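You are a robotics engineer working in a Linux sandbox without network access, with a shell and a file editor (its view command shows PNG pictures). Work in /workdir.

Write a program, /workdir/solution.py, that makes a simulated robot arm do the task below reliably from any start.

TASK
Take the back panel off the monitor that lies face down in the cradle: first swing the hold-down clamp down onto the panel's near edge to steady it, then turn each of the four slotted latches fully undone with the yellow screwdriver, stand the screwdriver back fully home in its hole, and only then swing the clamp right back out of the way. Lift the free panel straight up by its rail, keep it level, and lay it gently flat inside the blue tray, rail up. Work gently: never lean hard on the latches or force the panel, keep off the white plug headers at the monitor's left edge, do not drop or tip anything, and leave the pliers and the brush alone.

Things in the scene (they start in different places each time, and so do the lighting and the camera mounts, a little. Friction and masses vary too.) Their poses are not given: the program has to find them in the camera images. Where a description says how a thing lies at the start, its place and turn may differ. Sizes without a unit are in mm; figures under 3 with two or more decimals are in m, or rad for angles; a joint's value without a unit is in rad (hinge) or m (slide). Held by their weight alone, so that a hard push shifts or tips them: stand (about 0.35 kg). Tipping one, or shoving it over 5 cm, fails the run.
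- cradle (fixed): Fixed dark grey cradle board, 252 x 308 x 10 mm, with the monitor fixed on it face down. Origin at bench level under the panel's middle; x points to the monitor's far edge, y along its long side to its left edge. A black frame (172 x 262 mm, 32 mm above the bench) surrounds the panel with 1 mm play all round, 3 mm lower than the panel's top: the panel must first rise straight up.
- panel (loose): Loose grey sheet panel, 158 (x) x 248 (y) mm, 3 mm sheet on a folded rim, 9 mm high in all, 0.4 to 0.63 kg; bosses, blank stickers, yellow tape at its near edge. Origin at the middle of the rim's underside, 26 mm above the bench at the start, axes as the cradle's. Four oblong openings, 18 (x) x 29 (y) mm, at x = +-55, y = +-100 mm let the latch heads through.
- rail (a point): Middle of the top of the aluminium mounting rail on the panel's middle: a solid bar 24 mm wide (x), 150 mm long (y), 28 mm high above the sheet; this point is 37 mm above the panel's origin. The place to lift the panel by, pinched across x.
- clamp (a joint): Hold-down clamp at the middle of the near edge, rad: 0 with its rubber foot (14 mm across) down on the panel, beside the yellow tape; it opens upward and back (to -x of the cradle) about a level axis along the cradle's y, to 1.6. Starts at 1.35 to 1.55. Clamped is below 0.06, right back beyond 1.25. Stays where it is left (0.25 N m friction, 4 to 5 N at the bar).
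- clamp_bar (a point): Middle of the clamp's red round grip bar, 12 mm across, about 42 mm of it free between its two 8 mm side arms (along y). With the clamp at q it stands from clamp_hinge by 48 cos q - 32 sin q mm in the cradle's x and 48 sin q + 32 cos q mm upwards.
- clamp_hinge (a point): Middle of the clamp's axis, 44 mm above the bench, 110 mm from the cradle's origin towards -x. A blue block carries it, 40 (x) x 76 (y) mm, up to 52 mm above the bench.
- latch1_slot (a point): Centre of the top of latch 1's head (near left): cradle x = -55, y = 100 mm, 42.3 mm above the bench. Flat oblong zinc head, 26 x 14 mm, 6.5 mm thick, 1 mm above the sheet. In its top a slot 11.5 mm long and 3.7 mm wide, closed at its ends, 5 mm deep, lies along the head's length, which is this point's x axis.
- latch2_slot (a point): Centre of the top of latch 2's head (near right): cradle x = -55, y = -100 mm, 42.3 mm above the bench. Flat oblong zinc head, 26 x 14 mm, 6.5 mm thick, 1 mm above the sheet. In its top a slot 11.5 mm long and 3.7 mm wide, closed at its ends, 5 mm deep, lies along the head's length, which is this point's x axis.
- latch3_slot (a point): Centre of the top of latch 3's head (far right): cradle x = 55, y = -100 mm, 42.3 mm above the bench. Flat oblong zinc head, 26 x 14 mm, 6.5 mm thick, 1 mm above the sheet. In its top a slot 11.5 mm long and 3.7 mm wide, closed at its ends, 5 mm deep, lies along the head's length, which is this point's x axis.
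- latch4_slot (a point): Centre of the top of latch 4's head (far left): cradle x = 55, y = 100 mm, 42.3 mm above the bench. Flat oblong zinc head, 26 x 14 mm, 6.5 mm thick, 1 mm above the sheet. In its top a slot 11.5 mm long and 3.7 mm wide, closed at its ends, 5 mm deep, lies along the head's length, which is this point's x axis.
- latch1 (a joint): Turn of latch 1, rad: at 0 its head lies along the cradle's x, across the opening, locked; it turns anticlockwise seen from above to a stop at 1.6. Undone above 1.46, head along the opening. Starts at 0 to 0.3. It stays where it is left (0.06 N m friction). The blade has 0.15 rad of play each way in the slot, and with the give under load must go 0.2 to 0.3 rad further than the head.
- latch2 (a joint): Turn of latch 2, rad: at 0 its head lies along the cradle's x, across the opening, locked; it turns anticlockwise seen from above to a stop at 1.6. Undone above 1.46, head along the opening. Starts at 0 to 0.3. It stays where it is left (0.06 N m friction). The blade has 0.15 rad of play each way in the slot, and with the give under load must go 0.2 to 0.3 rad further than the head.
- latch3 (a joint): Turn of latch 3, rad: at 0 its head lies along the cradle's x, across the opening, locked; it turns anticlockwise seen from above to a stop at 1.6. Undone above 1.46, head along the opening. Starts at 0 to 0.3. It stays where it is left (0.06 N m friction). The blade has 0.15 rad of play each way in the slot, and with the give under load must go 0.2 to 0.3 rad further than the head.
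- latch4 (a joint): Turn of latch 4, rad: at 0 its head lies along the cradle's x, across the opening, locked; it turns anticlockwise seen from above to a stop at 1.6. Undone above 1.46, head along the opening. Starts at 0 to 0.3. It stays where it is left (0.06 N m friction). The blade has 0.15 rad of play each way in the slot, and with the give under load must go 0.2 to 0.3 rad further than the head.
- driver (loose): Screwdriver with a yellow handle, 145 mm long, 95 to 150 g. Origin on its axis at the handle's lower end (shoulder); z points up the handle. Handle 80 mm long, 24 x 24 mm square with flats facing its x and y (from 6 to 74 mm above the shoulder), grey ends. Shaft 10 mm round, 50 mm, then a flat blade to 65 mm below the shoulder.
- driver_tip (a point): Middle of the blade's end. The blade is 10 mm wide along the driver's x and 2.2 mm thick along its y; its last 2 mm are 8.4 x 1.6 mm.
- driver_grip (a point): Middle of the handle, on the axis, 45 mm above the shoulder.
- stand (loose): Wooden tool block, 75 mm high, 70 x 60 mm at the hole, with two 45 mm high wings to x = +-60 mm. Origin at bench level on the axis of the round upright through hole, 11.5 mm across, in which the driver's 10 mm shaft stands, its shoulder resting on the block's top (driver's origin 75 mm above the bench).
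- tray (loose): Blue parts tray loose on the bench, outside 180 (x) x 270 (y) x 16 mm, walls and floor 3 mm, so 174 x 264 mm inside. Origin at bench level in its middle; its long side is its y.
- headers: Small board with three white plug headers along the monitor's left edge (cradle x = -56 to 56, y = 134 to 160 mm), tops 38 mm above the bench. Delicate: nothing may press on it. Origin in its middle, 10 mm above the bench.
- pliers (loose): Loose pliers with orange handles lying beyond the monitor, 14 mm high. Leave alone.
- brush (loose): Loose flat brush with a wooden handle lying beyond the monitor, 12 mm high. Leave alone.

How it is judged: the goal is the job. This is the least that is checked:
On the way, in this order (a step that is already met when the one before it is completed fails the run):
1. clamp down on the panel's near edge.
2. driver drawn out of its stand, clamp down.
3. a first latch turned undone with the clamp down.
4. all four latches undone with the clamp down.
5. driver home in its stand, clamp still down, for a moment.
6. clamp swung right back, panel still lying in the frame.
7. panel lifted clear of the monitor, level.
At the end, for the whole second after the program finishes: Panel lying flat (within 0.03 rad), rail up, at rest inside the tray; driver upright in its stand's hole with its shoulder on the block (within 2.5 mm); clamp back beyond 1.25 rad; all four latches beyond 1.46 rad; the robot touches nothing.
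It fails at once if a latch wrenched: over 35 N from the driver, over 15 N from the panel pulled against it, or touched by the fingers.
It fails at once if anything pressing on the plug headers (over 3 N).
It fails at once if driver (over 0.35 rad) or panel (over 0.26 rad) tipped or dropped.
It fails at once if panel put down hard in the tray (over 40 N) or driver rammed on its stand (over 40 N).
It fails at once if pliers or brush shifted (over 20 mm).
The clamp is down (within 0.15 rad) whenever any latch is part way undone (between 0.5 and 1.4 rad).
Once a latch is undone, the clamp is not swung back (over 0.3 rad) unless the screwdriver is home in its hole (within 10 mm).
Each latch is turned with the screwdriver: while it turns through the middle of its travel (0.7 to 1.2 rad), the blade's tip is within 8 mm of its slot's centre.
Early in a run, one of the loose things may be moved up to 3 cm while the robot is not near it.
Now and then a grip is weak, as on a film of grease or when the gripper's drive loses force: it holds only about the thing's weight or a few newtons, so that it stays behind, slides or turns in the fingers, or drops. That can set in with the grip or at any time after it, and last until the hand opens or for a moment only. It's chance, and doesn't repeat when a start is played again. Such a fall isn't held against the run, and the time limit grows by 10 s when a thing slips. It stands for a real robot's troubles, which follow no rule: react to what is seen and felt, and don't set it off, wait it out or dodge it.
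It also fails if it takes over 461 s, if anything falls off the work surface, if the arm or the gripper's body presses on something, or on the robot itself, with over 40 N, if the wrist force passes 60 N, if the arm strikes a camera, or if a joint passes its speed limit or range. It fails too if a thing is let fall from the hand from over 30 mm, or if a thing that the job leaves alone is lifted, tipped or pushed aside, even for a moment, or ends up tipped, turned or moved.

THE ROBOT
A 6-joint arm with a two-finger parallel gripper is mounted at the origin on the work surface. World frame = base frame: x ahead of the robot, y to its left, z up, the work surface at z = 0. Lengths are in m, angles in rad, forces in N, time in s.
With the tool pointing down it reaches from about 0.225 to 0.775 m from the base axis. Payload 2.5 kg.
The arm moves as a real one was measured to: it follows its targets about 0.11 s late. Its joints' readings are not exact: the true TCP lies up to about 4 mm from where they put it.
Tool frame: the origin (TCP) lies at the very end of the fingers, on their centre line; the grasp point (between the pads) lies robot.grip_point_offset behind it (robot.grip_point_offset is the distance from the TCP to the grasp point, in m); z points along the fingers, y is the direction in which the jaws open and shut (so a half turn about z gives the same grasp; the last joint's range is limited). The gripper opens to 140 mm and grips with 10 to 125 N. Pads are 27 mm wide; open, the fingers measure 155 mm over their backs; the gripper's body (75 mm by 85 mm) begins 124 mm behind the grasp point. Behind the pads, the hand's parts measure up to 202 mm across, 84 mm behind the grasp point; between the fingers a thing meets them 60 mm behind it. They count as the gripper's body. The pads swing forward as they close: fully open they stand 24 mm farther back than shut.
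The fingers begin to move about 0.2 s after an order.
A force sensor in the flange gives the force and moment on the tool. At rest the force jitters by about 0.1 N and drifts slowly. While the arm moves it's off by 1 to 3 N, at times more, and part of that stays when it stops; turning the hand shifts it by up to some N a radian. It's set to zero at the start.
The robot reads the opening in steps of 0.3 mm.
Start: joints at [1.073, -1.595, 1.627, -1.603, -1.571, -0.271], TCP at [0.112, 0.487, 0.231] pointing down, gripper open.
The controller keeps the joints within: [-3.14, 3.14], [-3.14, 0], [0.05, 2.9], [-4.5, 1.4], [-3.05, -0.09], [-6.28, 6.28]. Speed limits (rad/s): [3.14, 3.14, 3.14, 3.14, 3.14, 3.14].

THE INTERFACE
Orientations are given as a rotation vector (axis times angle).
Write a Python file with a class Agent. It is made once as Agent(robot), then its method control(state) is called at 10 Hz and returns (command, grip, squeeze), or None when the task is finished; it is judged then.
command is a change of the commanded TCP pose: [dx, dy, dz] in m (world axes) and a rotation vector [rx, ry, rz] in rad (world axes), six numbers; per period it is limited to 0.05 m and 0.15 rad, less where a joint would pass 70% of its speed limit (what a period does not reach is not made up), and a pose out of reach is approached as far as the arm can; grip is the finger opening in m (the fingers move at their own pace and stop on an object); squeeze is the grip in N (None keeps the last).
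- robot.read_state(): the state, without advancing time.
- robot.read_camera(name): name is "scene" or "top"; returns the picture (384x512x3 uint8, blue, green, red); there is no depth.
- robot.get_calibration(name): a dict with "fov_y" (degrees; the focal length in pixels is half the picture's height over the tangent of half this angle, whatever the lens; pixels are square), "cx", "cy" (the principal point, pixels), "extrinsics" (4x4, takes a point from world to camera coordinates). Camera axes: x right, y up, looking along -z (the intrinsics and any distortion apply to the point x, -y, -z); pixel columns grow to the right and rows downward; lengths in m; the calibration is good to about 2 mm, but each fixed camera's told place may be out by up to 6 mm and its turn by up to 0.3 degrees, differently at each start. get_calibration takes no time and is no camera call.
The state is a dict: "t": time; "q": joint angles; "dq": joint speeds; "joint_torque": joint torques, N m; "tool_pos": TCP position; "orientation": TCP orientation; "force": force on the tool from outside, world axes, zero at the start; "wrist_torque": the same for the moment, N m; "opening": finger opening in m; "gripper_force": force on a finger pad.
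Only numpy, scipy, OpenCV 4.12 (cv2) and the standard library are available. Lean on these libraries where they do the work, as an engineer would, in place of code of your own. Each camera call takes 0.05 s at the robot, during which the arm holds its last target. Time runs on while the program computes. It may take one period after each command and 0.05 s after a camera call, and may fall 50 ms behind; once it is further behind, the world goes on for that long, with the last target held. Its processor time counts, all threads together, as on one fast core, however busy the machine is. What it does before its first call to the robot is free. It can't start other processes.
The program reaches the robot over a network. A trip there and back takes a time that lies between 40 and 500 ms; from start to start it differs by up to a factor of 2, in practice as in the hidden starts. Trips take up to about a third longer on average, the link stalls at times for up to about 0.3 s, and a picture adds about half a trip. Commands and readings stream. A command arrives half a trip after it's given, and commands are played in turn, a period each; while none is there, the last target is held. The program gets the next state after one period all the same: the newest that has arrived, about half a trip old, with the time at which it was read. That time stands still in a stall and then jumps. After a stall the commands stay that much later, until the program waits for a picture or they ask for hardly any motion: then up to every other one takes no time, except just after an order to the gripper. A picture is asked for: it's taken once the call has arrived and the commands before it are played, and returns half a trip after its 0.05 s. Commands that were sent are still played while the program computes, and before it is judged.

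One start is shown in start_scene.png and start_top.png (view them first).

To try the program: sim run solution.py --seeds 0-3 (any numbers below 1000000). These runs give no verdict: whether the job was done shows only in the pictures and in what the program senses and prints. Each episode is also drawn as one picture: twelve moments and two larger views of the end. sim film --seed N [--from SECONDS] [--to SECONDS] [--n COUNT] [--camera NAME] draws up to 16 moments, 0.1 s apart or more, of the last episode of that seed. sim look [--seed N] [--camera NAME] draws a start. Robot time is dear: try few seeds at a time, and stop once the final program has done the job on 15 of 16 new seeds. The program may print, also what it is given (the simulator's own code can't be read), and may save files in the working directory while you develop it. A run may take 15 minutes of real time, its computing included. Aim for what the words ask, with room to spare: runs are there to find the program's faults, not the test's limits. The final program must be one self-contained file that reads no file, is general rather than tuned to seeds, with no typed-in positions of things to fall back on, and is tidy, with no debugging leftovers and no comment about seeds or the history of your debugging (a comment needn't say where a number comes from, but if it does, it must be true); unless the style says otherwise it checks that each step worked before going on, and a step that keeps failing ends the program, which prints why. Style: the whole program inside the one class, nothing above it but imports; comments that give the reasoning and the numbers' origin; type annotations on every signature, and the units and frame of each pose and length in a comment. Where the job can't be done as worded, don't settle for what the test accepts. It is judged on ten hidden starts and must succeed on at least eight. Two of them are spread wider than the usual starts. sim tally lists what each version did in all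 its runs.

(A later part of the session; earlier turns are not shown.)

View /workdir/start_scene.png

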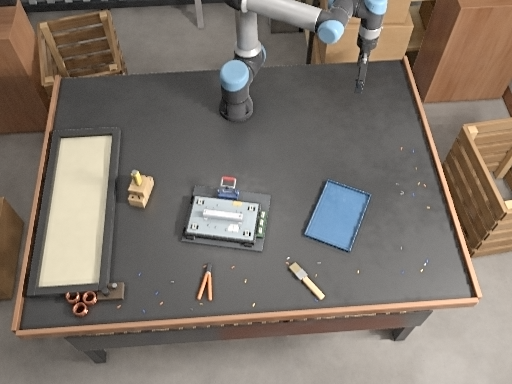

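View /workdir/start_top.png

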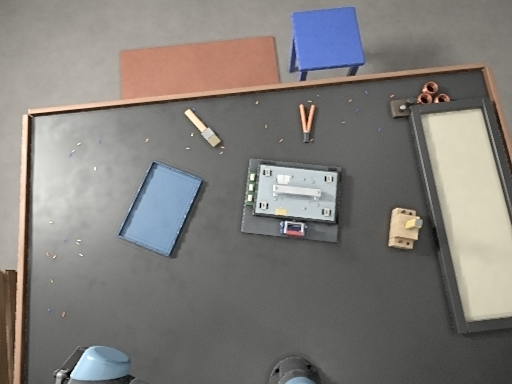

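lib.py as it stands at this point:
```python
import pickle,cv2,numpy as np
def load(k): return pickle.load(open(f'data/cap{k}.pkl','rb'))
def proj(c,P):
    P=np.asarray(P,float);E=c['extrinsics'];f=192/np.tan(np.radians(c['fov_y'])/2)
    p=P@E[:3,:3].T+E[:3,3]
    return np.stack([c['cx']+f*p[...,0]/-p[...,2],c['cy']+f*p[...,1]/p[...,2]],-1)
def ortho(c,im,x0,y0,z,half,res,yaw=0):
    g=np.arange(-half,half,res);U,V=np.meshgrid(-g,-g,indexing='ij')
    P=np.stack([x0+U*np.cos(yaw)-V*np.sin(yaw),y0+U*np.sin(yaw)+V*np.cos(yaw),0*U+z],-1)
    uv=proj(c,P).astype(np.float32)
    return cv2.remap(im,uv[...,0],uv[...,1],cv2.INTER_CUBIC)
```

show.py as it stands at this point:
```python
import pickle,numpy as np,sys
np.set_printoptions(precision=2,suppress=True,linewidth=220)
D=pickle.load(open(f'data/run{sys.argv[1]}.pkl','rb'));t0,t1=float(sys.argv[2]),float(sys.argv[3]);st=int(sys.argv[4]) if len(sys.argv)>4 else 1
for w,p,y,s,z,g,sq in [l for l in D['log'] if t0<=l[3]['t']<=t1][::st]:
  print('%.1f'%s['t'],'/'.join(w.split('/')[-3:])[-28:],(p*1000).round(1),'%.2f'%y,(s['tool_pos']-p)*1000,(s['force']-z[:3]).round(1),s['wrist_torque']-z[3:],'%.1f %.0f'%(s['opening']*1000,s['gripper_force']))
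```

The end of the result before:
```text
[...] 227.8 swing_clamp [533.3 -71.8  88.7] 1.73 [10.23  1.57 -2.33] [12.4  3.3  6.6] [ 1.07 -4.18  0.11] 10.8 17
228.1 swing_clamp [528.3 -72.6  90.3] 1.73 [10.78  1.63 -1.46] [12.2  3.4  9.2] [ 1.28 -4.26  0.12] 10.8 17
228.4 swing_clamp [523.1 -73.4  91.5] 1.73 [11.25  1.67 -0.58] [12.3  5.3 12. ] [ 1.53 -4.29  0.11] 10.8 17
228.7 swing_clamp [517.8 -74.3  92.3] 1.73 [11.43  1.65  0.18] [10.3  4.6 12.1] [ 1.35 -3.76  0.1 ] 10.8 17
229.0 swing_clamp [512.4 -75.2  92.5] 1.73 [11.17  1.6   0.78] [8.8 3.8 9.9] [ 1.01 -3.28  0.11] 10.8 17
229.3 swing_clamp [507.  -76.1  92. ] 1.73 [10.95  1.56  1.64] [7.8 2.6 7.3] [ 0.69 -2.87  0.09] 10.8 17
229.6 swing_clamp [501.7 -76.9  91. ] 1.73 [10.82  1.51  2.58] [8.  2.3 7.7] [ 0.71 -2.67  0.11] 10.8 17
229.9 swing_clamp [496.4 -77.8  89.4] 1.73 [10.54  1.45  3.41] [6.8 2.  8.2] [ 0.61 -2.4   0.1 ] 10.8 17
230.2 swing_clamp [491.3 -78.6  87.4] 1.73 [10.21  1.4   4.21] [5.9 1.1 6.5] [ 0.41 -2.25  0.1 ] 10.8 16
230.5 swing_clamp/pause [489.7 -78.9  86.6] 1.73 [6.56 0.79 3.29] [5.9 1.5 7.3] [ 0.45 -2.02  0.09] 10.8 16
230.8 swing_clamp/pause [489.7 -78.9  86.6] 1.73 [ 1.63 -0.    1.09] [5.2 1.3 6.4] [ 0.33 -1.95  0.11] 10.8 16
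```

```bash
cd /workdir; cat > hand.py <<'E'
from lib import *
import sys
D=pickle.load(open(f'data/run{sys.argv[1]}.pkl','rb'));R={'top':[],'scene':[]}
for n,im,s,p,y,w in D['pics']:
  if 'look' in w: continue
  off=np.r_[D['seen'][n][:2]-D['cradle'][:2],-D['rise']]
  c=proj(D['cal'][n],p+off-[0,0,.03]).round().astype(int);h=22;z=7
  t=cv2.resize(im[c[1]-h:c[1]+h,c[0]-h:c[0]+h],None,fx=z,fy=z,interpolation=cv2.INTER_CUBIC)
  for d in (0,.018,.068,.083): cv2.circle(t,tuple(((proj(D['cal'][n],p+off-[0,0,d])-c+h+.5)*z).astype(int).tolist()),2,(0,0,255),-1)
  cv2.putText(t,'%.0f y%.2f'%(s['t'],y),(5,20),0,.6,(0,255,0),2);R[n].append(t)
cv2.imwrite('z.png',np.vstack([np.hstack(R[n][:7]) for n in R if R[n]]))
E
python3 hand.py 0569;python3 show.py 0569 66 81 3
```

View /workdir/z.png

```text
66.1 take_driver/move [ 605.5 -274.5  106.5] 2.13 [ 0.02 -0.02 34.04] [ 0.5 -0.4  0.1] [ 0.   -0.03 -0.01] 54.9 0
66.4 take_driver/move [ 605.5 -274.5   91.3] 2.13 [ 0.03 -0.03 31.22] [-0.2  0.3 -0.3] [-0.    0.01 -0.01] 54.9 0
66.7 take_driver/settle/pause [ 605.5 -274.5   90. ] 2.13 [-0.02  0.02 11.33] [ 0.7 -0.7 -0.1] [-0.02 -0.03  0.01] 54.9 0
67.0 take_driver/settle/pause [ 605.5 -274.5   90. ] 2.13 [-0.07  0.05  0.39] [ 0.5  0.4 -0.9] [ 0.   -0.01 -0.01] 54.9 0
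67.3 take_driver/settle/pause [ 605.5 -274.5   90. ] 2.13 [-0.01  0.   -0.  ] [ 0.5  0.1 -0.4] [ 0.01 -0.02 -0.01] 54.9 0
67.6 take_driver/shut [ 605.5 -274.5   90. ] 2.13 [-0.01  0.   -0.  ] [-0.1  0.   0.4] [-0.01  0.    0.01] 54.9 0
67.9 take_driver/shut [ 605.5 -274.5   90. ] 2.13 [-0.01 -0.   -0.  ] [ 0.1 -0.4  0.3] [-0.01 -0.   -0.  ] 54.9 0
68.2 take_driver/shut [ 605.5 -274.5   90. ] 2.13 [-0.01  0.01 -0.  ] [-0.1 -0.2  0.5] [-0.01  0.   -0.  ] 43.1 0
68.5 take_driver/shut [ 605.5 -274.5   90. ] 2.13 [-0.01  0.   -0.  ] [-0.1 -0.   0.1] [-0.  0. -0.] 30.8 0
68.8 take_driver/shut/pause [ 605.5 -274.5   90. ] 2.13 [ 0.01 -0.01  0.05] [-0.2 -0.5  0.5] [0.01 0.07 0.01] 23.7 19
69.1 take_driver/shut/pause [ 605.5 -274.5   90. ] 2.13 [ 0.   -0.01  0.05] [-0.3 -0.2  0.9] [0.01 0.06 0.  ] 23.7 19
69.4 take_driver/shut/pause [ 605.5 -274.5   90. ] 2.13 [ 0.01 -0.01  0.05] [-0.1 -0.1  0.9] [0.01 0.06 0.  ] 23.7 19
69.7 take_driver [ 605.5 -274.5   90. ] 2.13 [ 0.03 -0.01  0.05] [-0.2 -0.2  0.7] [ 0.02  0.07 -0.01] 23.7 19
70.0 take_driver [ 605.5 -274.5   90. ] 2.13 [ 0.04 -0.01  0.05] [-0.4 -0.2  0.6] [ 0.    0.05 -0.  ] 23.7 19
70.3 take_driver [ 605.5 -274.5   90. ] 2.13 [ 0.03 -0.01  0.05] [-0.  -0.1  0.3] [-0.   -0.01  0.01] 23.7 19
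70.6 take_driver [ 605.5 -274.5   90. ] 2.13 [ 0.03 -0.    0.05] [-0.1  0.   0.4] [ 0.   -0.03  0.01] 23.7 19
70.9 take_driver/release/pause [ 605.5 -274.5   90. ] 2.13 [ 0.03 -0.01  0.05] [ 0.2 -0.2  0.5] [-0.01 -0.03  0.  ] 23.7 19
71.2 take_driver/release/pause [ 605.5 -274.5   90. ] 2.13 [ 0.03 -0.    0.05] [-0.1 -0.2  0.6] [-0.01 -0.03  0.  ] 23.7 19
71.5 take_driver/move [ 605.5 -274.5   90. ] 2.08 [-0.01  0.01 -0.01] [-0.  -0.2  0.1] [-0.02  0.01  0.  ] 54.9 0
71.8 take_driver/move [ 605.5 -274.5   90. ] 1.86 [-0.01  0.   -0.  ] [-0.3 -0.4  0.2] [-0.02  0.    0.  ] 54.9 0
72.1 take_driver/move [ 605.5 -274.5   90. ] 1.53 [-0.01  0.   -0.01] [ 0.9 -0.1  0.7] [-0.02 -0.01  0.  ] 54.9 0
72.4 take_driver/move [ 605.5 -274.5   90. ] 1.16 [-0.01 -0.   -0.01] [ 2.4 -0.3 -1. ] [ 0.03 -0.06  0.01] 54.9 0
72.7 take_driver/move [ 605.5 -274.5   90. ] 0.83 [-0.01  0.   -0.01] [2.1 1.5 0.5] [ 0.02 -0.08  0.02] 54.9 0
73.0 take_driver/move [ 605.5 -274.5   90. ] 0.61 [-0.01  0.01 -0.01] [ 5.1  0.1 -1.4] [ 0.   -0.18 -0.  ] 54.9 0
73.3 take_driver/settle/pause [ 605.5 -274.5   90. ] 0.56 [-0.01  0.01 -0.01] [ 6.5 -0.5  0.2] [-0.02 -0.24 -0.02] 54.9 0
73.6 take_driver/settle/pause [ 605.5 -274.5   90. ] 0.56 [-0.01  0.   -0.01] [ 6.7 -1.9 -0.2] [-0.07 -0.23 -0.03] 54.9 0
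73.9 take_driver/settle/pause [ 605.5 -274.5   90. ] 0.56 [-0.01 -0.   -0.  ] [ 7.1 -1.1  0.3] [-0.05 -0.24 -0.03] 54.9 0
74.2 take_driver/shut [ 605.5 -274.5   90. ] 0.56 [-0.01  0.01 -0.01] [ 0.   0.1 -0.3] [0. 0. 0.] 54.9 0
74.5 take_driver/shut [ 605.5 -274.5   90. ] 0.56 [-0.01 -0.   -0.  ] [ 0.  -0.1 -0.1] [ 0. -0. -0.] 54.9 0
74.8 take_driver/shut [ 605.5 -274.5   90. ] 0.56 [-0.01  0.01 -0.01] [-0.   0.1  0.2] [-0.   -0.    0.01] 50.9 0
75.1 take_driver/shut [ 605.5 -274.5   90. ] 0.56 [-0.01  0.01 -0.01] [-0.1  0.1 -0.1] [ 0.   -0.01  0.01] 39.0 0
75.4 take_driver/shut [ 605.5 -274.5   90. ] 0.56 [-0.01 -0.   -0.01] [-0.1  0.3  0.2] [-0. -0. -0.] 27.1 0
75.7 take_driver/shut/pause [ 605.5 -274.5   90. ] 0.56 [0.   0.   0.04] [0.  0.2 0.6] [0.04 0.06 0.01] 23.7 19
76.0 take_driver/shut/pause [ 605.5 -274.5   90. ] 0.56 [0.   0.   0.04] [-0.4  0.4  0.5] [0.05 0.07 0.  ] 23.7 19
76.3 take_driver [ 605.5 -274.5   90. ] 0.56 [ 0.   -0.    0.04] [-0.5  0.3  0.2] [0.06 0.05 0.01] 23.7 19
76.6 take_driver [ 605.4 -274.5   90. ] 0.56 [ 0.02 -0.02  0.04] [-0.3  0.2  0.2] [0.05 0.06 0.  ] 23.7 19
76.9 take_driver [ 605.5 -274.5   90. ] 0.56 [ 0.12 -0.11  0.23] [-0.3  0.2  1.4] [-0.05 -0.09  0.01] 22.4 98
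77.2 take_driver [ 605.5 -274.5   90. ] 0.56 [ 0.06 -0.08  0.23] [-0.   0.3  1.4] [-0.06 -0.12 -0.  ] 22.4 98
77.5 take_driver/move [ 605.6 -274.5   90.4] 0.56 [ 0.06 -0.06 -0.19] [-0.3  0.7  1.5] [-0.   -0.01  0.02] 22.4 98
77.8 take_driver/move [ 605.6 -274.5   96. ] 0.56 [ 0.08 -0.07 -5.79] [-0.5  1.   1.6] [0.08 0.1  0.01] 22.4 98
78.1 take_driver/move [ 605.6 -274.5  106.6] 0.56 [ -0.12   0.08 -15.29] [-0.9  0.2 -1.8] [-0.01  0.03  0.01] 22.4 97
78.4 take_driver/move [ 605.6 -274.5  120.2] 0.56 [ -0.1    0.07 -21.77] [-0.3  0.2 -1.6] [0.01 0.01 0.  ] 22.4 97
78.7 take_driver/move [ 605.6 -274.5  134.8] 0.56 [ -0.09   0.06 -24.78] [-0.7  0.2 -2.1] [0.01 0.03 0.02] 22.4 97
79.0 take_driver/move [ 605.6 -274.5  148.4] 0.56 [ -0.08   0.05 -24.36] [-0.6  0.3 -1.6] [-0.    0.01  0.  ] 22.4 97
79.3 take_driver/move [ 605.6 -274.5  159. ] 0.56 [ -0.06   0.04 -20.47] [ 0.4 -0.8 -1.4] [-0.02 -0.01  0.  ] 22.4 97
79.6 take_driver/move [ 605.6 -274.5  164.6] 0.56 [ -0.06   0.04 -13.15] [-0.  -0.4 -1.5] [-0.01 -0.01 -0.  ] 22.4 97
79.9 take_driver/move [ 605.6 -274.5  175.3] 0.56 [ -0.05   0.03 -14.55] [-0.5  0.4 -1.8] [-0.03 -0.    0.01] 22.4 97
80.2 take_driver/move [ 605.6 -274.5  202. ] 0.56 [ -0.11   0.07 -37.04] [-0.1  0.  -2.7] [-0.02 -0.02  0.01] 22.4 97
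80.5 take_driver/settle/pause [ 605.6 -274.5  205. ] 0.56 [ -0.07   0.05 -21.83] [ 0.5 -0.9 -1.2] [-0.02 -0.01  0.  ] 22.4 97
80.8 take_driver/settle/pause [ 605.6 -274.5  205. ] 0.56 [ 0.04 -0.04 -1.07] [ 0.3  0.1 -1.8] [-0.    0.    0.02] 22.4 97
```

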